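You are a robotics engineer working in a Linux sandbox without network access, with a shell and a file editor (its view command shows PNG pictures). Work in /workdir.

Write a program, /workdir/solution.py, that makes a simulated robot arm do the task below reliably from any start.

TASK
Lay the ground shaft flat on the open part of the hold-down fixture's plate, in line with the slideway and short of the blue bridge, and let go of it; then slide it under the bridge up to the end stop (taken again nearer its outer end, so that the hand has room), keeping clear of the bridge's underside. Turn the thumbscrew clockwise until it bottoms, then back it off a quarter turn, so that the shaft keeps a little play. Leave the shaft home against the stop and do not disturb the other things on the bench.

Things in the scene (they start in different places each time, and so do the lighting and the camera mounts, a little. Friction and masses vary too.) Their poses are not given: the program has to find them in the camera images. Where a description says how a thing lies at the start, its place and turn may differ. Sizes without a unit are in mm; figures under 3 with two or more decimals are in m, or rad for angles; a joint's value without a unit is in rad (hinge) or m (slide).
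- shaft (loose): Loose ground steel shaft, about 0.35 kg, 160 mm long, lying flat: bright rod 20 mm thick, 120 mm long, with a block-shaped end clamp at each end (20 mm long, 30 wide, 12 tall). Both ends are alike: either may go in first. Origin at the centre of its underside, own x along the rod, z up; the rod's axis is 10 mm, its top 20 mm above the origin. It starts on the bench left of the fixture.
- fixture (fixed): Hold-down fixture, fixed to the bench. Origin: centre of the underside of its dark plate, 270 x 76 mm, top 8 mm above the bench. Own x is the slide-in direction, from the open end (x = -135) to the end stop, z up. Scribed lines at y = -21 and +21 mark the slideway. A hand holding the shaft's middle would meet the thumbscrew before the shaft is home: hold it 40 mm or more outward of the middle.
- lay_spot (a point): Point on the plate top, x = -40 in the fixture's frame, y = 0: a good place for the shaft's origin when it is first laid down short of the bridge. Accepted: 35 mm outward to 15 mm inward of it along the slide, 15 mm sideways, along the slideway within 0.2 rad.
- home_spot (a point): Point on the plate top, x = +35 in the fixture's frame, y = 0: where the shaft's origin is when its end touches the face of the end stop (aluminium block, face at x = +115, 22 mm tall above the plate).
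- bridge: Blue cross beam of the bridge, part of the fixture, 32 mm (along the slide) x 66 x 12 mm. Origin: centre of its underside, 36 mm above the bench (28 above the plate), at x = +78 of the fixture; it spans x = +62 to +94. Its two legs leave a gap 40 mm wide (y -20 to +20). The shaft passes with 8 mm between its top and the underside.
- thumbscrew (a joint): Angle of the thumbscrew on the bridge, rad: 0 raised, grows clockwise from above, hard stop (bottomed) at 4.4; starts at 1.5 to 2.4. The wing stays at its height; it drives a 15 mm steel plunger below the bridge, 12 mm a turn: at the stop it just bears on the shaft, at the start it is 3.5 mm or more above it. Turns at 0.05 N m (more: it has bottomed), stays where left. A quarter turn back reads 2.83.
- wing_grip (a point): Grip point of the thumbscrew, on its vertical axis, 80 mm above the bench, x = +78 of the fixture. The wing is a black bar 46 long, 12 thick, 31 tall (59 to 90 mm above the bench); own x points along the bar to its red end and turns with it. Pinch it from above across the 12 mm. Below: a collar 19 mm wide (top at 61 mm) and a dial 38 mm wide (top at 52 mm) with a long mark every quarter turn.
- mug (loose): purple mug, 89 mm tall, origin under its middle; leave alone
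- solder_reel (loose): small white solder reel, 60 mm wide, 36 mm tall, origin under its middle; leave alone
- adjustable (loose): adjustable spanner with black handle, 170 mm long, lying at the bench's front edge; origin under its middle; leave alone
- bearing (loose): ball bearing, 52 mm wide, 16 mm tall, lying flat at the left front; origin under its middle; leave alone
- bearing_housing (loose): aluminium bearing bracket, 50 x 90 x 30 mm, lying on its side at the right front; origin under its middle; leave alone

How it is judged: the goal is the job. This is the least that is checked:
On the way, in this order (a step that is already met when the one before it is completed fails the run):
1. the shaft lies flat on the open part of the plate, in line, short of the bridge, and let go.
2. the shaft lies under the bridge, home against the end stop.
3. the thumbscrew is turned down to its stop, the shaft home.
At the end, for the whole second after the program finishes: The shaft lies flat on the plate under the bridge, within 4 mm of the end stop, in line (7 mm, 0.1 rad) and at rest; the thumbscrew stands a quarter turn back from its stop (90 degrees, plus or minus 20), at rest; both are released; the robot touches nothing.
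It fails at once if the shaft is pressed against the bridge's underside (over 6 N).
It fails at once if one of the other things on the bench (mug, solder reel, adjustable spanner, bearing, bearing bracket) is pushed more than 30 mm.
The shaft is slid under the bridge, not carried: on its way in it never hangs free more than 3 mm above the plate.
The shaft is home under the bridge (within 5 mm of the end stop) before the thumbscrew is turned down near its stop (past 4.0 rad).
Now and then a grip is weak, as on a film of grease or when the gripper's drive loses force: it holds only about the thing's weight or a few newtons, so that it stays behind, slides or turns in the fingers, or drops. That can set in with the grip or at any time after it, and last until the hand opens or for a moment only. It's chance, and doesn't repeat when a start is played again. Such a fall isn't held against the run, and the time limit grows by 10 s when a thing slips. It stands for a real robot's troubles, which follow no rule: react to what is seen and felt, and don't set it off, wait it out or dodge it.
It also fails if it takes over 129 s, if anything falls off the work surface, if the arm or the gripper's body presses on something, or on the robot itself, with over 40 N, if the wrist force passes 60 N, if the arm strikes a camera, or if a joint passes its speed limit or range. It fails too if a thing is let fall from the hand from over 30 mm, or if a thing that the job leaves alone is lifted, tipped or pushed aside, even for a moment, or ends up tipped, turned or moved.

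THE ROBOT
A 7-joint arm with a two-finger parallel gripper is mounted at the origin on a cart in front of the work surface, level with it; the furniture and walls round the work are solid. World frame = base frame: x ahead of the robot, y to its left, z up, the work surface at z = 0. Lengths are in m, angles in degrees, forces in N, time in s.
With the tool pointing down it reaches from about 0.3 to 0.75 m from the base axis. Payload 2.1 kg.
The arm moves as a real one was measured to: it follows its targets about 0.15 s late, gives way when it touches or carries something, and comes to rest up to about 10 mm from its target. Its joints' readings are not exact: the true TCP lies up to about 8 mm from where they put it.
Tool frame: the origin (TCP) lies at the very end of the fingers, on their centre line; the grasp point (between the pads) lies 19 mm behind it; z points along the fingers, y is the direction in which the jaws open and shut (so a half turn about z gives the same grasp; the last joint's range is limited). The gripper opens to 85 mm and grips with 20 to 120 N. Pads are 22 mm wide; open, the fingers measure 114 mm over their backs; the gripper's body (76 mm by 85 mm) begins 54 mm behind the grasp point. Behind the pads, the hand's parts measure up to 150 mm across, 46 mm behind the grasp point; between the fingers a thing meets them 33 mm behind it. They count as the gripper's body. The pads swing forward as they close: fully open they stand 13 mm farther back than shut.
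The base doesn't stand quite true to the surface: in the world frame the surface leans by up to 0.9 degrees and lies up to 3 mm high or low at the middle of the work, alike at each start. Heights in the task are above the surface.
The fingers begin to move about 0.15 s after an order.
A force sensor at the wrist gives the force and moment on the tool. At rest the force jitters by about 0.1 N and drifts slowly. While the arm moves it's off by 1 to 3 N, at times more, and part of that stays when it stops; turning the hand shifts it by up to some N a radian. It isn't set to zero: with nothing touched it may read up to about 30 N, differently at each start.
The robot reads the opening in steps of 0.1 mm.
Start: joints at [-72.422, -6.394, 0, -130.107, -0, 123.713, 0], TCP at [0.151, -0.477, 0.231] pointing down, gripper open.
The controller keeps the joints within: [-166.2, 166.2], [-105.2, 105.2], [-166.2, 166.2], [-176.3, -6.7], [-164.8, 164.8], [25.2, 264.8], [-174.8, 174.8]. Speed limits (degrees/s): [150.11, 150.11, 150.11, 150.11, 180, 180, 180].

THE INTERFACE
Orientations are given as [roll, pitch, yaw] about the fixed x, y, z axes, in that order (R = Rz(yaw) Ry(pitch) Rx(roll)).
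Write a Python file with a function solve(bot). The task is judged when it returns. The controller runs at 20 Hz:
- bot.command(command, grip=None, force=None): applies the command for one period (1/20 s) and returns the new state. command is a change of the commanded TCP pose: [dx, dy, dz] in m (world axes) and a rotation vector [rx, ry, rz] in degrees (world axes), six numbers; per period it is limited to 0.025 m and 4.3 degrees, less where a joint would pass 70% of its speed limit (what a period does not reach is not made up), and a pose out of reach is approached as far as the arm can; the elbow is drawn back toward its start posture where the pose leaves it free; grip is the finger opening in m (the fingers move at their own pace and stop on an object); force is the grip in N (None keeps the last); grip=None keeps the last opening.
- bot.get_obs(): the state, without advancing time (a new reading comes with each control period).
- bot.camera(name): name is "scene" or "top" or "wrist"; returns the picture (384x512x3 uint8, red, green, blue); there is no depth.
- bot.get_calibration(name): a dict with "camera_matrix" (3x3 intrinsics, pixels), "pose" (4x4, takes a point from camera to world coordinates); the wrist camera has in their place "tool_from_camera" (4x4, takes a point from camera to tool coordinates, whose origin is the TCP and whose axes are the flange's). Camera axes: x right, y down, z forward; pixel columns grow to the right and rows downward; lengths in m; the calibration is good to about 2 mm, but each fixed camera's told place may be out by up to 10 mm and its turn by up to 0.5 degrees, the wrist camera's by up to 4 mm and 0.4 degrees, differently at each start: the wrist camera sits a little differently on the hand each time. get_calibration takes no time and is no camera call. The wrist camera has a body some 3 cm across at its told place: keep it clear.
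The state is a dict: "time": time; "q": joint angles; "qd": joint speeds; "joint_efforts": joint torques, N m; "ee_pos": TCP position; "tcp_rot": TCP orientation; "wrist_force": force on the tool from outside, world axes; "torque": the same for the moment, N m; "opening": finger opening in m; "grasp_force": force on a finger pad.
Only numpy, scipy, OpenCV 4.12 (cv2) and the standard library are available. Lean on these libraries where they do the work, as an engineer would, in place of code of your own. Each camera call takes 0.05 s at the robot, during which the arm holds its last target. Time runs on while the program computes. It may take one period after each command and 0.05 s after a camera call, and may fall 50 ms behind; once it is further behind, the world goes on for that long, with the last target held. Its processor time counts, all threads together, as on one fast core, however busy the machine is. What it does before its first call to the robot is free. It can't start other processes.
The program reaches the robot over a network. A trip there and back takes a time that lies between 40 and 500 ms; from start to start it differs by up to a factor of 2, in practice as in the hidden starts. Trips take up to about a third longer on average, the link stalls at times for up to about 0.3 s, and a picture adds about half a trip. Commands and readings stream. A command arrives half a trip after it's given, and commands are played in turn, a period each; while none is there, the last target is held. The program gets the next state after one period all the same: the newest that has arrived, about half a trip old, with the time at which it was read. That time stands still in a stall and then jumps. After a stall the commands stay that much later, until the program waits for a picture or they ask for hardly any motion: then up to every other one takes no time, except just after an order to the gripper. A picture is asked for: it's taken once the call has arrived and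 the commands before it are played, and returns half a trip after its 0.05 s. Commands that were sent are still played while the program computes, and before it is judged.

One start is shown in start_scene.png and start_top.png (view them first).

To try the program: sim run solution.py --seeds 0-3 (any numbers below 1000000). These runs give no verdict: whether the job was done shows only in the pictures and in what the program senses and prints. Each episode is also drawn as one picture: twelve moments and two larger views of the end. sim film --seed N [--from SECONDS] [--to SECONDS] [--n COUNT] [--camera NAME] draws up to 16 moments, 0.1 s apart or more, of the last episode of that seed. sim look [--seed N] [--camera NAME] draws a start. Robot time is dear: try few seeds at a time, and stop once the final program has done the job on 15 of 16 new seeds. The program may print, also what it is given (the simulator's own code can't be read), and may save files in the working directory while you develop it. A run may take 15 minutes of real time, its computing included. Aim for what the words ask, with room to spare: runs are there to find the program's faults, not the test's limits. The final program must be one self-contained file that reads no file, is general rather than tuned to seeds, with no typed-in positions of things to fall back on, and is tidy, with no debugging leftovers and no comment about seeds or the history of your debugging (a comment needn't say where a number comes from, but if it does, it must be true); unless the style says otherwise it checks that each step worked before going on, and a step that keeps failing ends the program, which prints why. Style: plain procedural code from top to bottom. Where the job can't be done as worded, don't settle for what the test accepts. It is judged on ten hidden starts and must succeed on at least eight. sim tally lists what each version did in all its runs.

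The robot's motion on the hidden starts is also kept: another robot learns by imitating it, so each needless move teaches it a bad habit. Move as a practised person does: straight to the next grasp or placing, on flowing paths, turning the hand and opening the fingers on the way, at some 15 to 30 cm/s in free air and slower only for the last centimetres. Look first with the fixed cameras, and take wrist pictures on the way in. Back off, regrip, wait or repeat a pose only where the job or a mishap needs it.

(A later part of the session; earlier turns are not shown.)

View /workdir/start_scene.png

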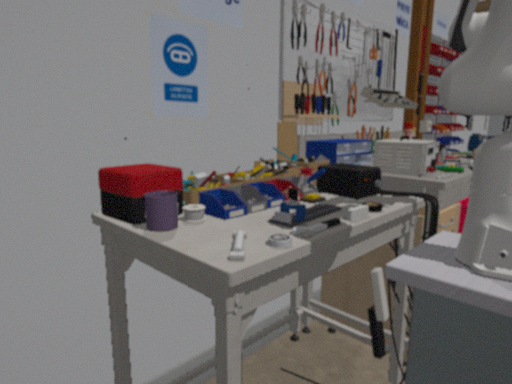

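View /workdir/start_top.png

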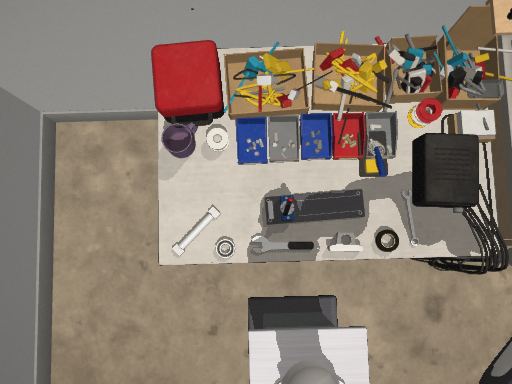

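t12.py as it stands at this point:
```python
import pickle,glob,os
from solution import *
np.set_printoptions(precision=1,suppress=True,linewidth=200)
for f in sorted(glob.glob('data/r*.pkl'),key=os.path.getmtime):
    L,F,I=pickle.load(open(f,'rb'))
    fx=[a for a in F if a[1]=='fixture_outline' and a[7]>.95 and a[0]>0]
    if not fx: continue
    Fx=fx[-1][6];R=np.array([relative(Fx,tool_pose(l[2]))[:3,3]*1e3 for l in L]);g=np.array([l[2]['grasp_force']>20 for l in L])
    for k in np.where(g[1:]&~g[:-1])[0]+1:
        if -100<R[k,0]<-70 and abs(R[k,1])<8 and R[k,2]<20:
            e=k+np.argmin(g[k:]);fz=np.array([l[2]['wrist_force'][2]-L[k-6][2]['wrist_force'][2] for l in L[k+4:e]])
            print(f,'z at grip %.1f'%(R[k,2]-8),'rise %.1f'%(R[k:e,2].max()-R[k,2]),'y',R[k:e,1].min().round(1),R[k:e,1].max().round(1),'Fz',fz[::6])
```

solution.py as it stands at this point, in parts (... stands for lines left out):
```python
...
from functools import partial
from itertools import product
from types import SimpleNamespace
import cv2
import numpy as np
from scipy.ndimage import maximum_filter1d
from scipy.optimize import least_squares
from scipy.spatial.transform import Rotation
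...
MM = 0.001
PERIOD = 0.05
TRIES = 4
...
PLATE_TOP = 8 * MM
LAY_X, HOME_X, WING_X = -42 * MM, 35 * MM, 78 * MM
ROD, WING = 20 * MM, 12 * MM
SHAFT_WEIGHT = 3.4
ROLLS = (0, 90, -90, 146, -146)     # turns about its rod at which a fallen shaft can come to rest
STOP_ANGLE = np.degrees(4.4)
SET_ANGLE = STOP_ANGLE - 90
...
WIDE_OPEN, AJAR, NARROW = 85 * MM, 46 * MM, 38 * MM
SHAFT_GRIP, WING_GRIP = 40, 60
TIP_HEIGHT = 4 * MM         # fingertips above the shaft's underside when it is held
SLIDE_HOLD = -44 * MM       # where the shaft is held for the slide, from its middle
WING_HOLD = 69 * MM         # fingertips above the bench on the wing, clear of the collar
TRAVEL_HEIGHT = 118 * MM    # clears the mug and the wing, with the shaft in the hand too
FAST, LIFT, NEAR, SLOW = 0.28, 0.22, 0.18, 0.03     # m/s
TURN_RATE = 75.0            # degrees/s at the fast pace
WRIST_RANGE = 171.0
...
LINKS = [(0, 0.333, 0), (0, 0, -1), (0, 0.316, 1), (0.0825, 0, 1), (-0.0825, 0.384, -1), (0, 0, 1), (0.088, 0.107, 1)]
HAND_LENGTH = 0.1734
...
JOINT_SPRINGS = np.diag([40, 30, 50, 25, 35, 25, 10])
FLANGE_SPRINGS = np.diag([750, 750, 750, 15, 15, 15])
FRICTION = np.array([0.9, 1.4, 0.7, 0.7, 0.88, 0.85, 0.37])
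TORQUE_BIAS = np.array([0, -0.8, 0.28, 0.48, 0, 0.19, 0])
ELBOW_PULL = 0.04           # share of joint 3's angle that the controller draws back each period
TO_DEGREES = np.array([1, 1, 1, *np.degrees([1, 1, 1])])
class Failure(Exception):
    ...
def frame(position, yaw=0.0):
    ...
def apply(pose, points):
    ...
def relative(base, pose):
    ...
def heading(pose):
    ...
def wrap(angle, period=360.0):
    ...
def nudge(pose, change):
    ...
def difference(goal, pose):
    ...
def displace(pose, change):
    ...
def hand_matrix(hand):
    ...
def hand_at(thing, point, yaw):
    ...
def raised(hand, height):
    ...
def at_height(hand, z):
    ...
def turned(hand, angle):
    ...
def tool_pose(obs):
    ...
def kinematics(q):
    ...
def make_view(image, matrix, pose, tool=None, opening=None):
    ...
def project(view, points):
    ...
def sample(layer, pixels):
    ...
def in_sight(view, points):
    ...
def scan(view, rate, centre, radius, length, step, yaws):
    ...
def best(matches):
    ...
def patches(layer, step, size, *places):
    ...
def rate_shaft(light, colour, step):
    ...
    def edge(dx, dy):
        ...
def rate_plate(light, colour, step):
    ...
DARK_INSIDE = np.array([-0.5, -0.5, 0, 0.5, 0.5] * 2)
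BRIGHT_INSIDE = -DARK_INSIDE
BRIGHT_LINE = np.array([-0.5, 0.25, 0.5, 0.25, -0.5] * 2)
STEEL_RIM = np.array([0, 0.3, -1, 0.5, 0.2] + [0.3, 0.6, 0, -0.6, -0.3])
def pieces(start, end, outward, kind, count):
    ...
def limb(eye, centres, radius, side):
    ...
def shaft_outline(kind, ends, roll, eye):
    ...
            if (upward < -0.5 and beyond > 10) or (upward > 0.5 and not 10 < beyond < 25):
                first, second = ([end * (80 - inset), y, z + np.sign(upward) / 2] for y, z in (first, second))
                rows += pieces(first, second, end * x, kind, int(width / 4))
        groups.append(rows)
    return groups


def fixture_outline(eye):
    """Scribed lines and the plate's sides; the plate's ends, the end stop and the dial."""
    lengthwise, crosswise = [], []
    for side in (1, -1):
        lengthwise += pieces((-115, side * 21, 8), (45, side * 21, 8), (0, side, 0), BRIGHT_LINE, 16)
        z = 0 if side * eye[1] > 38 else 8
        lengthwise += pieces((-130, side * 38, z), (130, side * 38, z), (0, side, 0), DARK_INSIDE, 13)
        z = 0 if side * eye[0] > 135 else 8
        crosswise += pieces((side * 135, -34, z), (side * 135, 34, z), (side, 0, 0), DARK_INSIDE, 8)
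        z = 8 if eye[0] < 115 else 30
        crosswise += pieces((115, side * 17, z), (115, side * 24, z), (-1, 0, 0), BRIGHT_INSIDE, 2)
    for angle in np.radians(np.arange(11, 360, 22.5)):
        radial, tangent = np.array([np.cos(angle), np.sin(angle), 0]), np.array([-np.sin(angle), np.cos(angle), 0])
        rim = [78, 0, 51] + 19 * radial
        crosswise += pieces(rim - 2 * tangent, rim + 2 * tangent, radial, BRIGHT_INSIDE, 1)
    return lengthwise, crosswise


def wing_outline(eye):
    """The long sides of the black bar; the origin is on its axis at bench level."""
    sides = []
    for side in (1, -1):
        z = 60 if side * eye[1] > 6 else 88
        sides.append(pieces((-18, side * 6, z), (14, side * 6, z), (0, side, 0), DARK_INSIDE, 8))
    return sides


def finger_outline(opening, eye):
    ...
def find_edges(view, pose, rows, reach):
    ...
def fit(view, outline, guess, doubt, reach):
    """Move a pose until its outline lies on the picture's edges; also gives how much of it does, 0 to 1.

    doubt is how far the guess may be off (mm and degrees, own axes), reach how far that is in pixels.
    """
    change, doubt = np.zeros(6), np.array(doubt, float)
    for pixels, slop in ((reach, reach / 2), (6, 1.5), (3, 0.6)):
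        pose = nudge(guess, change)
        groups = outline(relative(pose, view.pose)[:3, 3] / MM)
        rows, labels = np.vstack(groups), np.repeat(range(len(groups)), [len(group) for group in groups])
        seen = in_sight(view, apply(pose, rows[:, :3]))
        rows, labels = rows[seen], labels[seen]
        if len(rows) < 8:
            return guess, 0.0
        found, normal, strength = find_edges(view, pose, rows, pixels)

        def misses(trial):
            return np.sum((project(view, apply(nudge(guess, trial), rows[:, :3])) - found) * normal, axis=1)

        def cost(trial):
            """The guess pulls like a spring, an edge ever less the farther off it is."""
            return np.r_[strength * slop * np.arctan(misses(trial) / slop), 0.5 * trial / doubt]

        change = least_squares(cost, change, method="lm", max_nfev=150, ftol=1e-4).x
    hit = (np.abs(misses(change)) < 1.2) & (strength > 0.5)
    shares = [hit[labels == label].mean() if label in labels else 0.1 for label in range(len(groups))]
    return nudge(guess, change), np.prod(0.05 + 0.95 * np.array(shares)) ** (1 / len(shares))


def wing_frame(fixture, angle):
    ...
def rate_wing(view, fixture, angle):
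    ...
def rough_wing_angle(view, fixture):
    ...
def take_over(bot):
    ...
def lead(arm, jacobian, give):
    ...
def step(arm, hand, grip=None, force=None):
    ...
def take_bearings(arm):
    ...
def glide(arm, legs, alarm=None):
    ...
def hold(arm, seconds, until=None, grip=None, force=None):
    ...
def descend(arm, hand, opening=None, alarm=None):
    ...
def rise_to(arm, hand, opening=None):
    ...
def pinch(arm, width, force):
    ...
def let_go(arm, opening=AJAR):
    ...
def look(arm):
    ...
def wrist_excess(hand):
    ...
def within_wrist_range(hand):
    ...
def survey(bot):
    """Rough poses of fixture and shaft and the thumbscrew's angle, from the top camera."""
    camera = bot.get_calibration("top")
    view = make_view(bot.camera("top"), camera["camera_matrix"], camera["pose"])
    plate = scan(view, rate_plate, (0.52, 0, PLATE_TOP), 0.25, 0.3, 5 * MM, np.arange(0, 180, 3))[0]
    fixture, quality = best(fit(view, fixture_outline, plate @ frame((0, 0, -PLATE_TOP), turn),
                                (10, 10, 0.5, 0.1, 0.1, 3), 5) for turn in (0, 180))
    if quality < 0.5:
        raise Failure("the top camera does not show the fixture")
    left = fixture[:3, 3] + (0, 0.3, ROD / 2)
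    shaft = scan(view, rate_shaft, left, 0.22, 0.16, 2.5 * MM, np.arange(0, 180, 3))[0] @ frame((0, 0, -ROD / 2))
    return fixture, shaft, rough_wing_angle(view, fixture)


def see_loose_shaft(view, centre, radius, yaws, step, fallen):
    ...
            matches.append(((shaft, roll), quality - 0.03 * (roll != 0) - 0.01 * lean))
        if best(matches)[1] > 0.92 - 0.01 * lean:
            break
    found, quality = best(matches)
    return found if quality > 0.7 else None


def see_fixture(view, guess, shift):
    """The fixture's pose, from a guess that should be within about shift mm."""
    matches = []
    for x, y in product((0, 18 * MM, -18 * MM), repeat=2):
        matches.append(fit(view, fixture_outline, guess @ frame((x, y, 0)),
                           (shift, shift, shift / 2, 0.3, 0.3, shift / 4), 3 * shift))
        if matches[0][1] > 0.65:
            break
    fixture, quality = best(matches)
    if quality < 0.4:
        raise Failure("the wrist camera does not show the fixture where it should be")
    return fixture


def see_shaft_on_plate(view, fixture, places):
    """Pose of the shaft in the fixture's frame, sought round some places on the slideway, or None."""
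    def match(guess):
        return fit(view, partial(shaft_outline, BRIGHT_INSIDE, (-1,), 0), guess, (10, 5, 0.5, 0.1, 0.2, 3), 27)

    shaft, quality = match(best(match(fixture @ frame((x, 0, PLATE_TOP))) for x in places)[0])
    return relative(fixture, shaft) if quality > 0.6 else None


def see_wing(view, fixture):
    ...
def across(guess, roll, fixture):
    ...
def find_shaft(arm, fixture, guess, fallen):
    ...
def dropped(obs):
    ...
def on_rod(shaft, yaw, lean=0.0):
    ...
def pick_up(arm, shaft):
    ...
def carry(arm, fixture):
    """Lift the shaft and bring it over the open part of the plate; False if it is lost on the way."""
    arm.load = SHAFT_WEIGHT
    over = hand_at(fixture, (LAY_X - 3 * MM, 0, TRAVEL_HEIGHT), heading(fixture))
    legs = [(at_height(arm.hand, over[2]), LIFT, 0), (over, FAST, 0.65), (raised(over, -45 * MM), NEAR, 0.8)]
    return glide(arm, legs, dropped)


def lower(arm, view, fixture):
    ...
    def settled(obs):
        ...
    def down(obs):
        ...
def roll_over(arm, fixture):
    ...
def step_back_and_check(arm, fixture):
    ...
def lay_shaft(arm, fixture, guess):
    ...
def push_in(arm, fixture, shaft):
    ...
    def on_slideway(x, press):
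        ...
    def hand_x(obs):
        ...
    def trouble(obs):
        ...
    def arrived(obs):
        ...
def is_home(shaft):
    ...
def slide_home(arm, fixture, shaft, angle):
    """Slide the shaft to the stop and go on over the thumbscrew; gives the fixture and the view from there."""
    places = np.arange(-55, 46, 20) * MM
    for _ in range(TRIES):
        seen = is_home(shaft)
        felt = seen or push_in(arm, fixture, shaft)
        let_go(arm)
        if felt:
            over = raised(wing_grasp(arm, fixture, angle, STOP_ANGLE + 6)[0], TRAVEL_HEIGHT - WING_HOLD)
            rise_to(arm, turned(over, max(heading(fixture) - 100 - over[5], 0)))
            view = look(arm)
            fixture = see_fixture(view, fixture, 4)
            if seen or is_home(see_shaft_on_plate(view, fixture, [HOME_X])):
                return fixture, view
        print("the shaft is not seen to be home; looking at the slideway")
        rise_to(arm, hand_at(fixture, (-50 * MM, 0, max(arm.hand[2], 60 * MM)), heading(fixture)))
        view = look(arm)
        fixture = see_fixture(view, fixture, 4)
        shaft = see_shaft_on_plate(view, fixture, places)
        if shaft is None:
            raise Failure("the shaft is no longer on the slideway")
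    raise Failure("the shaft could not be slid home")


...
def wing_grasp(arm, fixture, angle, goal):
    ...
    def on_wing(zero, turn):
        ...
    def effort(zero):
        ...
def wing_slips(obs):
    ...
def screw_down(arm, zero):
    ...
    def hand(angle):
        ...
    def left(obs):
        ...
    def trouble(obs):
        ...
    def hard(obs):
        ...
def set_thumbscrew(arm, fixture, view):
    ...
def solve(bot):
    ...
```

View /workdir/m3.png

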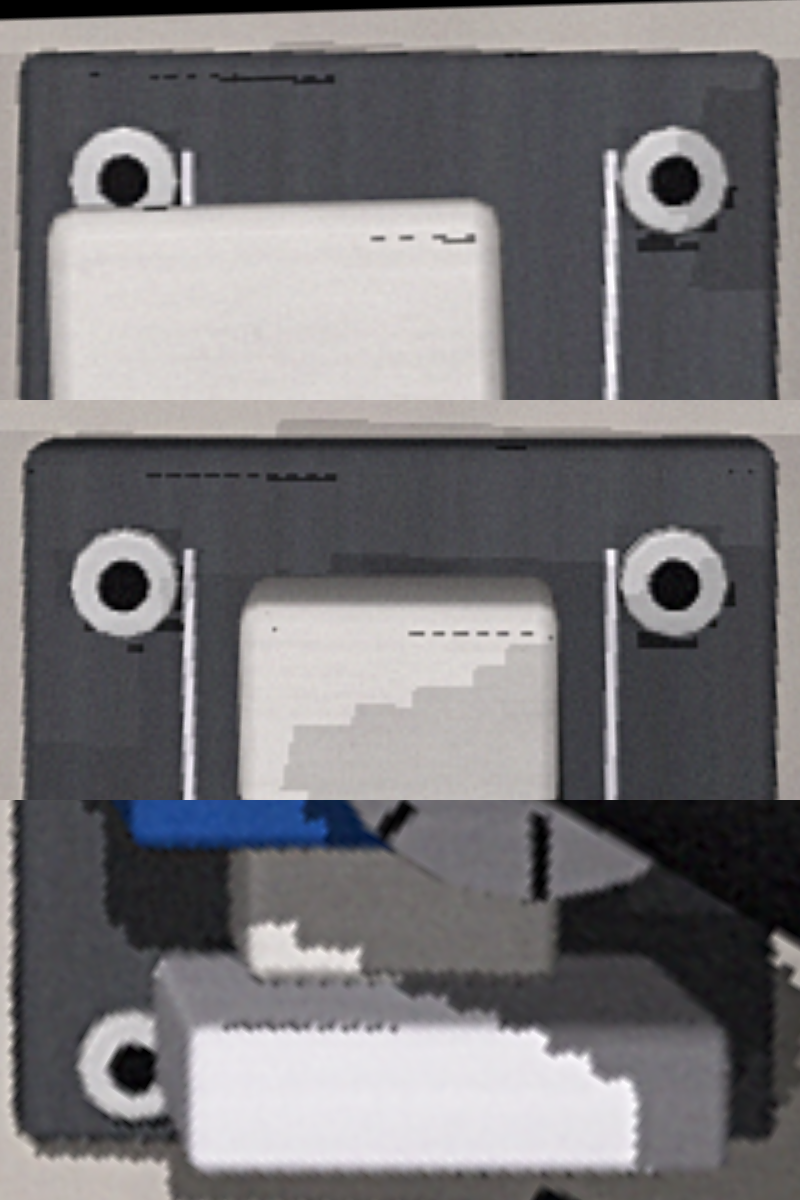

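```bash
cd /workdir && cp solution.py old.py && python3 - <<'E'
s=open('solution.py').read()
old=s[s.index("def fixture_outline"):s.index("def wing_outline")]
new='''def rim(centre, radius, angles, length):
    """Pieces of the rim of a bright, level disc, one at each angle."""
    rows = []
    for angle in angles:
        radial, tangent = frame((0, 0, 0), angle)[:3, :2].T
        point = centre + radius * radial
        rows += pieces(point - tangent * length / 2, point + tangent * length / 2, radial, BRIGHT_INSIDE, 1)
    return rows


def fixture_outline(eye):
    """Scribed lines and the plate's sides; the plate's ends, the outer bolt heads, the end stop and the dial."""
    lengthwise, crosswise = [], rim((78, 0, 51), 19, np.arange(11, 360, 22.5), 4)
    for side in (1, -1):
        lengthwise += pieces((-115, side * 21, 8), (45, side * 21, 8), (0, side, 0), BRIGHT_LINE, 16)
        z = 0 if side * eye[1] > 38 else 8
        lengthwise += pieces((-130, side * 38, z), (130, side * 38, z), (0, side, 0), DARK_INSIDE, 13)
        z = 0 if side * eye[0] > 135 else 8
        crosswise += pieces((side * 135, -34, z), (side * 135, 34, z), (side, 0, 0), DARK_INSIDE, 8)
        crosswise += rim((-122, side * 27.2, 10), 5.1, side * np.array([0, 30, 150, 180]), 2)
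        z = 8 if eye[0] < 115 else 30
        crosswise += pieces((115, side * 17, z), (115, side * 24, z), (-1, 0, 0), BRIGHT_INSIDE, 2)
    return lengthwise, crosswise


'''
s=s.replace(old,new)
s=s.replace("if matches[0][1] > 0.65:","if matches[0][1] > 0.75:")
s=s.replace("(LAY_X - 3 * MM, 0, TRAVEL_HEIGHT)","(LAY_X - 12 * MM, 0, TRAVEL_HEIGHT)")
open('solution.py','w').write(s)
E
cat > t14.py <<'E'
import pickle,glob,os,time,sys
import solution as S,old as O
from solution import *
np.set_printoptions(precision=1,suppress=True,linewidth=200)
rng=np.random.default_rng(0);tot={S:[0,0,0],O:[0,0,0]}
for f in sorted(glob.glob('data/r*.pkl'),key=os.path.getmtime):
    L,F,I=pickle.load(open(f,'rb'));first=True
    for k in sorted({a[0] for a in F if a[1]=='fixture_outline'}):
        a=max((a for a in F if a[0]==k and a[1]=='fixture_outline'),key=lambda a:a[7]);v=make_view(I[k][0],*I[k][1]);P=a[6]
        if k==0:
            print(f,'top q %.2f -> %.2f'%(a[7],fit(v,fixture_outline,a[3],a[4],a[5])[1]));continue
        if a[7]<.6: continue
        if '42682' in f: P=P@frame((-.017,0,0))
        sh=a[4][0];T,q=fit(v,fixture_outline,P,(4,4,2,.3,.3,1),12);res={}
        for M in (O,S):
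            r=np.random.default_rng(k);bad=[]
            for n in range(8):
                g=nudge(T,r.uniform(-1,1,6)*([22,22,4,0,0,2] if sh>5 else [10,4,2,0,0,1]));t=time.time()
                try: e=np.linalg.norm(relative(T,M.see_fixture(v,g,sh))[:3,3])*1e3
                except M.Failure: e=99
                tot[M][0]+=1;tot[M][1]+=e>3;tot[M][2]+=time.time()-t
                if e>3: bad.append(round(e))
            res[M]=bad
        print('  ',k,sh,'q %.2f -> %.2f'%(a[7],q),relative(P,T)[:3,3]*1e3,'old',res[O],'new',res[S])
print(tot[O],tot[S])
E
python3 t14.py
```

```text
data/r42177.pkl top q 0.94 -> 0.94
   3 12 q 0.79 -> 1.00 [ -0.6   1.  -13.7] old [] new []
data/r40873.pkl top q 0.93 -> 0.93
   3 12 q 0.95 -> 1.00 [-0.  -0.  -0.3] old [18] new []
   4 4 q 1.00 -> 1.00 [0. 0. 0.] old [14, 21, 17] new [9, 8, 8, 8]
   5 4 q 0.79 -> 0.85 [-0.1 -0.   0. ] old [] new []
   6 4 q 0.83 -> 0.88 [-0.   0.  -0.1] old [8, 11, 6] new [6]
   7 4 q 1.00 -> 1.00 [-0.1  0.   0.3] old [14, 14] new [8, 8]
data/r29751.pkl top q 0.93 -> 0.94
   3 12 q 1.00 -> 1.00 [0.  0.  0.2] old [18, 18] new [18]
   4 4 q 1.00 -> 1.00 [ 0. -0.  0.] old [15, 20, 15] new [8, 20, 8, 8]
   5 4 q 0.84 -> 0.82 [-0.3 -0.  -0.2] old [] new []
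   6 4 q 0.85 -> 0.86 [-0.4  0.   0.1] old [6, 6] new [5]
   7 4 q 1.00 -> 1.00 [-0.1 -0.1  0.2] old [14, 14] new [9, 9]
data/r88559.pkl top q 0.94 -> 0.94
   3 12 q 1.00 -> 1.00 [-0.   0.  -0.3] old [31, 18] new [18, 11]
   4 4 q 1.00 -> 1.00 [-0.   0.   0.2] old [13, 20, 13] new [9, 21, 9, 17]
   5 4 q 0.74 -> 0.80 [-0.1  0.  -0.3] old [] new []
   6 4 q 0.87 -> 0.85 [ 0.1  0.  -0.2] old [] new []
   7 4 q 1.00 -> 1.00 [-0.3  0.5  0.2] old [10, 10] new [9, 9]
data/r72139.pkl top q 0.91 -> 0.92
   3 12 q 1.00 -> 1.00 [0.  0.  0.1] old [11, 17] new [7, 18]
   4 4 q 1.00 -> 1.00 [-0.1 -0.   0.2] old [5, 5, 18] new [8, 8, 8, 8]
   5 4 q 0.90 -> 0.89 [ 0.1  0.  -0.1] old [] new []
   6 4 q 0.87 -> 0.81 [ 0.3 -0.   0.1] old [6] new []
   7 4 q 1.00 -> 1.00 [-0.2  0.2  0.2] old [19, 7] new [8, 9]
data/r89965.pkl top q 0.93 -> 0.96
   5 12 q 1.00 -> 1.00 [-0.   0.  -0.2] old [18, 17, 18, 18] new [7]
   6 4 q 1.00 -> 1.00 [-0.   0.   0.3] old [13, 21, 32, 13] new [8, 8, 30, 9]
data/r17468.pkl top q 0.95 -> 0.96
   3 12 q 1.00 -> 1.00 [ 0.  0. -0.] old [11, 18] new []
   4 4 q 1.00 -> 1.00 [-0.   0.   0.1] old [13, 21, 14] new [21, 21, 8, 8]
   5 4 q 1.00 -> 1.00 [0.  0.  0.1] old [] new []
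   6 4 q 0.90 -> 0.90 [-0.   0.   0.1] old [17, 17] new [17, 17]
   7 4 q 0.87 -> 0.87 [ 0.  -0.1  0.3] old [15] new []
   8 4 q 0.91 -> 0.91 [-0.  0.  0.] old [] new []
data/r45259.pkl top q 0.93 -> 0.94
   3 12 q 1.00 -> 1.00 [ 0.   0.  -0.3] old [18] new [18]
   5 12 q 1.00 -> 1.00 [-0.  -0.   0.1] old [18, 19, 18, 18] new []
   6 4 q 1.00 -> 1.00 [-0.1  0.   0.2] old [14, 21, 14, 14] new [14, 21, 14, 14]
   7 4 q 0.88 -> 0.88 [-0.1  0.1  0.4] old [17, 17] new []
   8 4 q 0.91 -> 0.91 [-0. -0. -0.] old [] new []
data/r31082.pkl top q 0.93 -> 0.94
   4 12 q 1.00 -> 1.00 [ 0.1 -0.  -0.3] old [18] new []
   6 12 q 1.00 -> 1.00 [ 0.1 -0.  -0. ] old [18] new []
   7 4 q 1.00 -> 1.00 [-0. -0. -0.] old [13, 13] new [13, 13]
   8 4 q 1.00 -> 1.00 [ 0.   0.  -0.1] old [11, 11, 11] new [18, 7, 7]
   9 4 q 0.82 -> 0.80 [-0.1  0.   0. ] old [16] new []
   10 4 q 0.90 -> 0.90 [ 0.  -0.  -0.1] old [] new []
data/r59041.pkl top q 0.95 -> 0.96
   6 12 q 1.00 -> 1.00 [ 0.   0.1 -0.1] old [18] new []
   7 4 q 1.00 -> 1.00 [-0.1  0.   0.2] old [13, 14] new [9, 8]
   8 4 q 0.78 -> 0.78 [ 0. -0.  0.] old [14, 14] new [14]
   9 4 q 0.82 -> 0.82 [-0.3  0.  -0.1] old [5, 5] new [5]
data/r16393.pkl top q 0.93 -> 0.94
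   3 12 q 1.00 -> 1.00 [0. 0. 0.] old [18] new []
   6 12 q 1.00 -> 1.00 [0.  0.  0.1] old [18] new []
   8 12 q 1.00 -> 1.00 [0.1 0.1 0.1] old [20, 18] new []
   9 4 q 1.00 -> 1.00 [-0.  -0.   0.2] old [8, 9, 5, 9, 5, 18] new [7, 7, 7, 7, 7, 7]
   10 4 q 0.82 -> 0.82 [-0.1 -0.1  0.2] old [12, 12, 12] new [12, 12, 12]
   11 4 q 0.87 -> 0.90 [0.2 0.  0.1] old [] new []
data/r6378.pkl top q 0.95 -> 0.96
   3 12 q 1.00 -> 1.00 [ 0.  -0.   0.1] old [11] new [18, 12]
   4 4 q 1.00 -> 1.00 [-0.  -0.   0.1] old [13, 4] new [13, 20, 8, 13]
   5 4 q 0.84 -> 0.84 [ 0. -0.  0.] old [] new []
   6 4 q 0.92 -> 0.92 [ 0.   0.  -0.1] old [6] new []
data/r42682.pkl top q 0.95 -> 0.96
   3 12 q 1.00 -> 1.00 [-0.6 -0.1 -0.1] old [99, 11, 16, 18, 11, 11, 10, 18] new []
   4 4 q 0.72 -> 1.00 [-2.1  0.1  0.2] old [12, 19, 12, 12] new [7, 8, 8, 7]
   5 4 q 0.71 -> 1.00 [-0.5  0.   0.2] old [99, 17, 17, 18, 17, 18, 11, 11] new [7, 7, 7]
   6 4 q 0.71 -> 1.00 [-0.6  0.   0. ] old [18, 18, 11, 11, 11, 18, 11, 11] new [7, 7, 7, 7]
   7 4 q 0.71 -> 1.00 [-0.6  0.   0.2] old [18, 11, 18, 17, 11, 18, 18, 18] new [7, 7, 7, 7]
   8 4 q 0.71 -> 1.00 [-0.5  0.   0.1] old [11, 18, 11, 17, 11, 18, 18, 11] new [7, 7, 7]
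[480, np.int64(136), 25.394479036331177] [480, np.int64(89), 31.673800945281982]
```

```bash
cd /workdir && python3 - <<'E'
s=open('solution.py').read()
old=s[s.index("def see_fixture"):s.index("def see_shaft_on_plate")]
new='''def see_fixture(view, guess, shift):
    """The fixture's pose, from a guess that should be within about shift mm.

    Few edges fix it along the slide, so it is sought from several places there unless the match is whole.
    """
    matches = []
    for y, x in product((0, 18, -18), (0, 8, -8, 16, -16, 24, -24)):
        matches.append(fit(view, fixture_outline, guess @ frame((x * MM, y * MM, 0)),
                           (shift, shift, shift / 2, 0.3, 0.3, shift / 4), 3 * shift))
        if best(matches)[1] > (0.7 if len(matches) >= 5 and shift < 8 or len(matches) >= 7 else 0.97):
            break
    fixture, quality = best(matches)
    if quality < 0.4:
        raise Failure("the wrist camera does not show the fixture where it should be")
    return fixture


'''
new=new.replace("(0.7 if len(matches) >= 5 and shift < 8 or len(matches) >= 7 else 0.97)","(0.97 if len(matches) < 7 else 0.7)")
s=s.replace(old,new)
open('solution.py','w').write(s)
t=open('t14.py').read().replace("for M in (O,S)","for M in (S,)").replace("'old',res[O],","").replace("if e>3: bad.append(round(e))","if e>3: bad.append((round(e),round(float(fit(v,fixture_outline,M.see_fixture(v,g,sh),(1,1,1,.1,.1,.2),3)[1]),2)))")
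open('t14.py','w').write(t)
E
python3 t14.py | grep -v "new \[\]"
```

```text
data/r42177.pkl top q 0.94 -> 0.94
data/r40873.pkl top q 0.93 -> 0.93
data/r29751.pkl top q 0.93 -> 0.94
   3 12 q 1.00 -> 1.00 [0.  0.  0.2] new [(25, 0.64)]
data/r88559.pkl top q 0.94 -> 0.94
   3 12 q 1.00 -> 1.00 [-0.   0.  -0.3] new [(18, 0.98)]
   5 4 q 0.74 -> 0.80 [-0.1  0.  -0.3] new [(13, 0.81), (13, 0.81), (13, 0.81), (13, 0.81), (13, 0.81), (13, 0.79)]
data/r72139.pkl top q 0.91 -> 0.92
   3 12 q 1.00 -> 1.00 [0.  0.  0.1] new [(7, 1.0)]
data/r89965.pkl top q 0.93 -> 0.96
   5 12 q 1.00 -> 1.00 [-0.   0.  -0.2] new [(12, 0.72), (7, 1.0)]
data/r17468.pkl top q 0.95 -> 0.96
   3 12 q 1.00 -> 1.00 [ 0.  0. -0.] new [(18, 0.71)]
data/r45259.pkl top q 0.93 -> 0.94
data/r31082.pkl top q 0.93 -> 0.94
   6 12 q 1.00 -> 1.00 [ 0.1 -0.  -0. ] new [(18, 0.83)]
data/r59041.pkl top q 0.95 -> 0.96
   6 12 q 1.00 -> 1.00 [ 0.   0.1 -0.1] new [(18, 0.72)]
data/r16393.pkl top q 0.93 -> 0.94
   6 12 q 1.00 -> 1.00 [0.  0.  0.1] new [(18, 0.72)]
   8 12 q 1.00 -> 1.00 [0.1 0.1 0.1] new [(26, 0.75)]
   10 4 q 0.82 -> 0.82 [-0.1 -0.1  0.2] new [(12, 0.78), (12, 0.8)]
data/r6378.pkl top q 0.95 -> 0.96
   3 12 q 1.00 -> 1.00 [ 0.  -0.   0.1] new [(18, 1.0)]
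   5 4 q 0.84 -> 0.84 [ 0. -0.  0.] new [(13, 0.83), (13, 0.83), (13, 0.83)]
data/r42682.pkl top q 0.95 -> 0.96
   3 12 q 1.00 -> 1.00 [-0.6 -0.1 -0.1] new [(7, 1.0)]
   5 4 q 0.71 -> 1.00 [-0.5  0.   0.2] new [(7, 0.87)]
   8 4 q 0.71 -> 1.00 [-0.5  0.   0.1] new [(7, 1.0), (7, 1.0)]
[0, 0, 0] [480, np.int64(26), 46.08505940437317]
```

```bash
cd /workdir && cat > t15.py <<'E'
import pickle
from solution import *
np.set_printoptions(precision=1,suppress=True,linewidth=200)
out=[]
for t,k,sh in (('88559',5,4),('6378',5,4),('42682',8,4),('72139',3,12),('6378',3,12)):
    L,F,I=pickle.load(open(f'data/r{t}.pkl','rb'));v=make_view(I[k][0],*I[k][1])
    P=max((a for a in F if a[0]==k and a[1]=='fixture_outline'),key=lambda a:a[7])[6]
    if t=='42682':P=P@frame((-.0175,0,0))
    ms=[fit(v,fixture_outline,P@frame((x*MM,0,0)),(sh,sh,sh/2,.3,.3,sh/4),3*sh) for x in range(-30,31,3)]
    print(t,[(round(relative(P,m)[0,3]*1e3),round(float(q),2)) for m,q in ms])
    W=max((m for m in ms if abs(relative(P,m[0])[0,3])>.004),key=lambda m:m[1])[0]
    im=cv2.resize((255*(I[k][0][...,::-1]/255.)**.7).astype('uint8'),None,fx=1.25,fy=1.25)
    for Q,c in ((P,(0,255,0)),(W,(0,0,255))):
        rows=np.vstack(fixture_outline(relative(Q,v.pose)[:3,3]/MM)[1]);pts=apply(Q,rows[:,:3]);pts=pts[in_sight(v,pts)]
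        for p in project(v,pts): cv2.circle(im,tuple(np.rint((p+.5)*1.25-.5).astype(int)),2,c,-1)
    out.append(im)
out.append(0*im);cv2.imwrite('m.png',np.vstack([np.hstack(out[:3]),np.hstack(out[3:])]))
E
python3 t15.py
```

```text
88559 [(-30, 0.69), (-30, 0.69), (-29, 0.72), (-29, 0.74), (-13, 0.81), (-13, 0.81), (-13, 0.81), (-13, 0.81), (0, 0.8), (0, 0.8), (0, 0.8), (0, 0.8), (0, 0.8), (0, 0.8), (16, 0.66), (26, 0.61), (26, 0.61), (27, 0.64), (28, 0.67), (28, 0.67), (28, 0.64)]
6378 [(-29, 0.82), (-29, 0.8), (-29, 0.82), (-29, 0.78), (-13, 0.83), (-13, 0.83), (-13, 0.83), (-13, 0.85), (0, 0.84), (0, 0.84), (0, 0.84), (0, 0.84), (0, 0.84), (6, 0.66), (6, 0.69), (7, 0.66), (10, 0.71), (25, 0.71), (30, 0.65), (26, 0.68), (30, 0.64)]
42682 [(-29, 0.54), (-27, 0.22), (-24, 0.38), (-21, 0.38), (-18, 0.38), (-15, 0.38), (-12, 0.38), (-7, 1.0), (-7, 1.0), (-7, 1.0), (0, 1.0), (0, 1.0), (7, 0.54), (11, 0.62), (11, 0.62), (11, 0.62), (18, 0.52), (18, 0.52), (24, 0.31), (29, 0.21), (33, 0.21)]
72139 [(-30, 0.36), (-27, 0.37), (-17, 1.0), (-18, 1.0), (-18, 1.0), (-18, 1.0), (0, 1.0), (-7, 1.0), (0, 1.0), (0, 1.0), (0, 1.0), (0, 1.0), (0, 1.0), (0, 1.0), (0, 1.0), (0, 1.0), (8, 0.66), (7, 0.79), (8, 0.79), (8, 0.66), (28, 0.58)]
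6378 [(-30, 0.38), (-27, 0.37), (-24, 0.36), (-21, 0.36), (-18, 1.0), (-18, 1.0), (-18, 1.0), (0, 1.0), (0, 1.0), (0, 1.0), (0, 1.0), (0, 1.0), (0, 1.0), (0, 1.0), (0, 1.0), (0, 1.0), (12, 0.77), (12, 0.77), (12, 0.77), (12, 0.77), (18, 0.57)]
```

View /workdir/m.png

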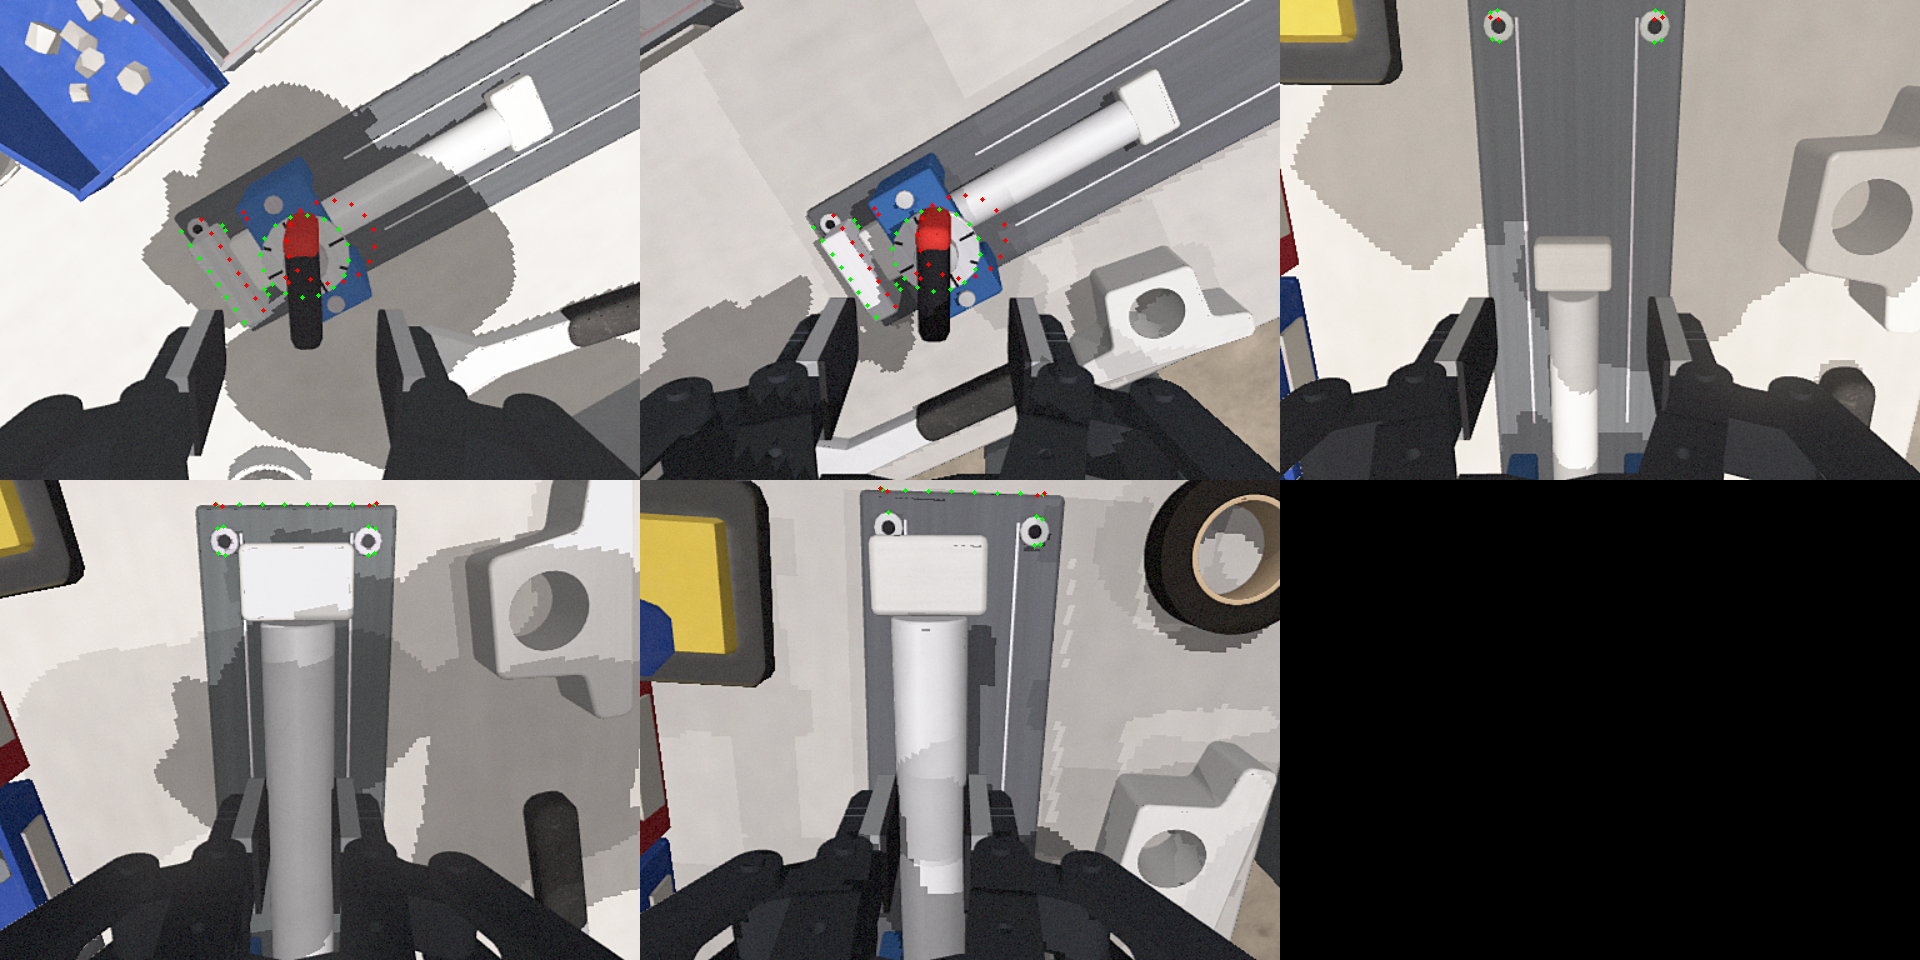

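```bash
cd /workdir && python3 - <<'E'
s=open('solution.py').read()
s=s.replace('''        crosswise += pieces((side * 135, -34, z), (side * 135, 34, z), (side, 0, 0), DARK_INSIDE, 8)
''','''        behind_stop = side > 0 and 22 * (128 - eye[0]) > 6 * (eye[2] - 30)
        if not behind_stop:
            crosswise += pieces((side * 135, -34, z), (side * 135, 34, z), (side, 0, 0), DARK_INSIDE, 8)
''')
s=s.replace('''    shares = [hit[labels == label].mean() if label in labels else 0.1 for label in range(len(groups))]
''','''    # A group of which only a scrap is in sight cannot score in full.
    shares = [hit[labels == label].sum() / max(np.sum(labels == label), len(group) / 4) if label in labels else 0.1
              for label, group in enumerate(groups)]
''')
old=s[s.index("def see_fixture"):s.index("def see_shaft_on_plate")]
new='''def see_fixture(view, guess, shift):
    """The fixture's pose, from a guess that should be within about shift mm.

    Few edges fix it along the slide, so it is sought from several places there unless the match is whole.
    """
    along, matches = (0, 8, -8, 16, -16, 24, -24), []
    for y, x in product((0, 18, -18), along):
        fixture, quality = fit(view, fixture_outline, guess @ frame((x * MM, y * MM, 0)),
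                               (shift, shift, shift / 2, 0.3, 0.3, shift / 4), 3 * shift)
        stray = np.linalg.norm(fixture[:3, 3] - guess[:3, 3]) / (shift * MM)
        matches.append((fixture, quality - 0.03 * stray))
        if best(matches)[1] > (0.9 if len(matches) < len(along) else 0.75):
            break
    fixture, quality = best(matches)
    if quality < 0.4:
        raise Failure("the wrist camera does not show the fixture where it should be")
    return fixture


'''
s=s.replace(old,new)
s=s.replace("(-50 * MM, 0, max(arm.hand[2], 60 * MM))","(-65 * MM, 0, max(arm.hand[2], 70 * MM))")
open('solution.py','w').write(s)
E
python3 t15.py; python3 t14.py
```

```text
88559 [(-29, 0.78), (-28, 0.65), (-28, 0.61), (-28, 0.61), (-13, 0.72), (-13, 0.72), (-13, 0.72), (-13, 0.68), (0, 0.86), (0, 0.86), (0, 0.86), (0, 0.86), (0, 0.86), (0, 0.86), (7, 0.57), (16, 0.7), (16, 0.67), (28, 0.51), (30, 0.57), (30, 0.57), (30, 0.61)]
6378 [(-29, 0.79), (-29, 0.79), (-29, 0.82), (-28, 0.82), (-13, 0.76), (-13, 0.79), (-13, 0.76), (-13, 0.76), (0, 0.91), (0, 0.91), (0, 0.91), (0, 0.91), (0, 0.91), (0, 0.91), (7, 0.76), (9, 0.61), (26, 0.76), (25, 0.76), (30, 0.69), (26, 0.72), (30, 0.69)]
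42682 [(-29, 0.39), (-27, 0.22), (-24, 0.38), (-21, 0.38), (-18, 0.38), (-15, 0.38), (-12, 0.38), (-7, 0.69), (-7, 0.69), (-7, 0.69), (0, 0.95), (0, 0.95), (7, 0.54), (11, 0.62), (11, 0.62), (11, 0.62), (18, 0.52), (18, 0.52), (24, 0.31), (29, 0.21), (33, 0.21)]
72139 [(-30, 0.36), (-27, 0.37), (-17, 0.69), (-18, 0.69), (-18, 0.69), (-18, 0.69), (0, 1.0), (-7, 0.95), (0, 1.0), (0, 1.0), (0, 1.0), (0, 1.0), (0, 1.0), (0, 1.0), (0, 1.0), (0, 1.0), (8, 0.66), (7, 0.79), (8, 0.79), (8, 0.66), (28, 0.58)]
6378 [(-30, 0.38), (-27, 0.37), (-24, 0.36), (-21, 0.36), (-18, 0.69), (-18, 0.69), (-18, 0.69), (0, 1.0), (0, 1.0), (0, 1.0), (0, 1.0), (0, 1.0), (0, 1.0), (0, 1.0), (0, 1.0), (0, 1.0), (12, 0.69), (12, 0.69), (12, 0.69), (12, 0.69), (18, 0.51)]
data/r42177.pkl top q 0.94 -> 0.94
   3 12 q 0.79 -> 1.00 [ -0.6   1.  -13.7] new []
data/r40873.pkl top q 0.93 -> 0.93
   3 12 q 0.95 -> 1.00 [-0.  -0.  -0.3] new []
   4 4 q 1.00 -> 1.00 [0. 0. 0.] new []
   5 4 q 0.79 -> 0.92 [ 0.3 -0.1  0.1] new []
   6 4 q 0.83 -> 0.91 [ 0.   0.1 -0. ] new []
   7 4 q 1.00 -> 0.76 [-0.1  0.   0.3] new []
data/r29751.pkl top q 0.93 -> 0.94
   3 12 q 1.00 -> 1.00 [0.  0.  0.2] new []
   4 4 q 1.00 -> 1.00 [ 0. -0.  0.] new []
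   5 4 q 0.84 -> 0.91 [ 0.2 -0.  -0.2] new []
   6 4 q 0.85 -> 0.89 [-0.  -0.   0.1] new []
   7 4 q 1.00 -> 0.76 [-0.1 -0.1  0.2] new []
data/r88559.pkl top q 0.94 -> 0.94
   3 12 q 1.00 -> 1.00 [-0.   0.  -0.3] new []
   4 4 q 1.00 -> 1.00 [-0.   0.   0.2] new []
   5 4 q 0.74 -> 0.86 [ 0.1 -0.1  0.1] new []
   6 4 q 0.87 -> 0.83 [ 0.3 -0.  -0.1] new []
   7 4 q 1.00 -> 0.76 [-0.3  0.5  0.2] new []
data/r72139.pkl top q 0.91 -> 0.92
   3 12 q 1.00 -> 1.00 [0.  0.  0.1] new [(7, 0.95)]
   4 4 q 1.00 -> 1.00 [-0.1 -0.   0.2] new []
   5 4 q 0.90 -> 0.93 [ 0.4 -0.   0.1] new []
   6 4 q 0.87 -> 0.86 [ 0.4 -0.   0.3] new []
   7 4 q 1.00 -> 0.76 [-0.2  0.2  0.2] new []
data/r89965.pkl top q 0.93 -> 0.96
   5 12 q 1.00 -> 1.00 [-0.   0.  -0.2] new []
   6 4 q 1.00 -> 1.00 [-0.   0.   0.3] new []
data/r17468.pkl top q 0.95 -> 0.96
   3 12 q 1.00 -> 1.00 [ 0.  0. -0.] new []
   4 4 q 1.00 -> 1.00 [-0.   0.   0.1] new []
   5 4 q 1.00 -> 1.00 [0.  0.  0.1] new []
   6 4 q 0.90 -> 0.90 [-0.   0.   0.1] new []
   7 4 q 0.87 -> 0.87 [ 0.  -0.1  0.3] new []
   8 4 q 0.91 -> 0.91 [-0.  0.  0.] new []
data/r45259.pkl top q 0.93 -> 0.94
   3 12 q 1.00 -> 1.00 [ 0.   0.  -0.3] new []
   5 12 q 1.00 -> 1.00 [-0.  -0.   0.1] new []
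   6 4 q 1.00 -> 1.00 [-0.1  0.   0.2] new []
   7 4 q 0.88 -> 0.88 [-0.1  0.1  0.4] new []
   8 4 q 0.91 -> 0.91 [-0. -0. -0.] new []
data/r31082.pkl top q 0.93 -> 0.94
   4 12 q 1.00 -> 1.00 [ 0.1 -0.  -0.3] new []
   6 12 q 1.00 -> 1.00 [ 0.1 -0.  -0. ] new []
   7 4 q 1.00 -> 1.00 [-0. -0. -0.] new []
   8 4 q 1.00 -> 1.00 [ 0.   0.  -0.1] new []
   9 4 q 0.82 -> 0.80 [-0.1  0.   0. ] new []
   10 4 q 0.90 -> 0.90 [ 0.  -0.  -0.1] new []
data/r59041.pkl top q 0.95 -> 0.96
   6 12 q 1.00 -> 1.00 [ 0.   0.1 -0.1] new []
   7 4 q 1.00 -> 1.00 [-0.1  0.   0.2] new []
   8 4 q 0.78 -> 0.86 [ 0.2 -0.1  0.2] new []
   9 4 q 0.82 -> 0.91 [-0.   0.  -0.1] new []
data/r16393.pkl top q 0.93 -> 0.94
   3 12 q 1.00 -> 1.00 [0. 0. 0.] new []
   6 12 q 1.00 -> 1.00 [0.  0.  0.1] new []
   8 12 q 1.00 -> 1.00 [0.1 0.1 0.1] new []
   9 4 q 1.00 -> 1.00 [-0.  -0.   0.2] new []
   10 4 q 0.82 -> 0.89 [ 0.1 -0.1  0.3] new []
   11 4 q 0.87 -> 0.94 [ 0.1 -0.   0.2] new []
data/r6378.pkl top q 0.95 -> 0.96
   3 12 q 1.00 -> 1.00 [ 0.  -0.   0.1] new []
   4 4 q 1.00 -> 1.00 [-0.  -0.   0.1] new []
   5 4 q 0.84 -> 0.91 [ 0.1 -0.1  0. ] new []
   6 4 q 0.92 -> 0.96 [-0.   0.  -0.1] new []
data/r42682.pkl top q 0.95 -> 0.96
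   3 12 q 1.00 -> 0.89 [-0.6 -0.1 -0.1] new []
   4 4 q 0.72 -> 1.00 [-2.1  0.1  0.2] new []
   5 4 q 0.71 -> 0.95 [-0.5  0.   0.2] new []
   6 4 q 0.71 -> 0.95 [-0.6  0.   0. ] new []
   7 4 q 0.71 -> 0.95 [-0.6  0.   0.2] new []
   8 4 q 0.71 -> 0.95 [-0.5  0.   0.1] new []
[0, 0, 0] [480, np.int64(1), 45.172938108444214]
```

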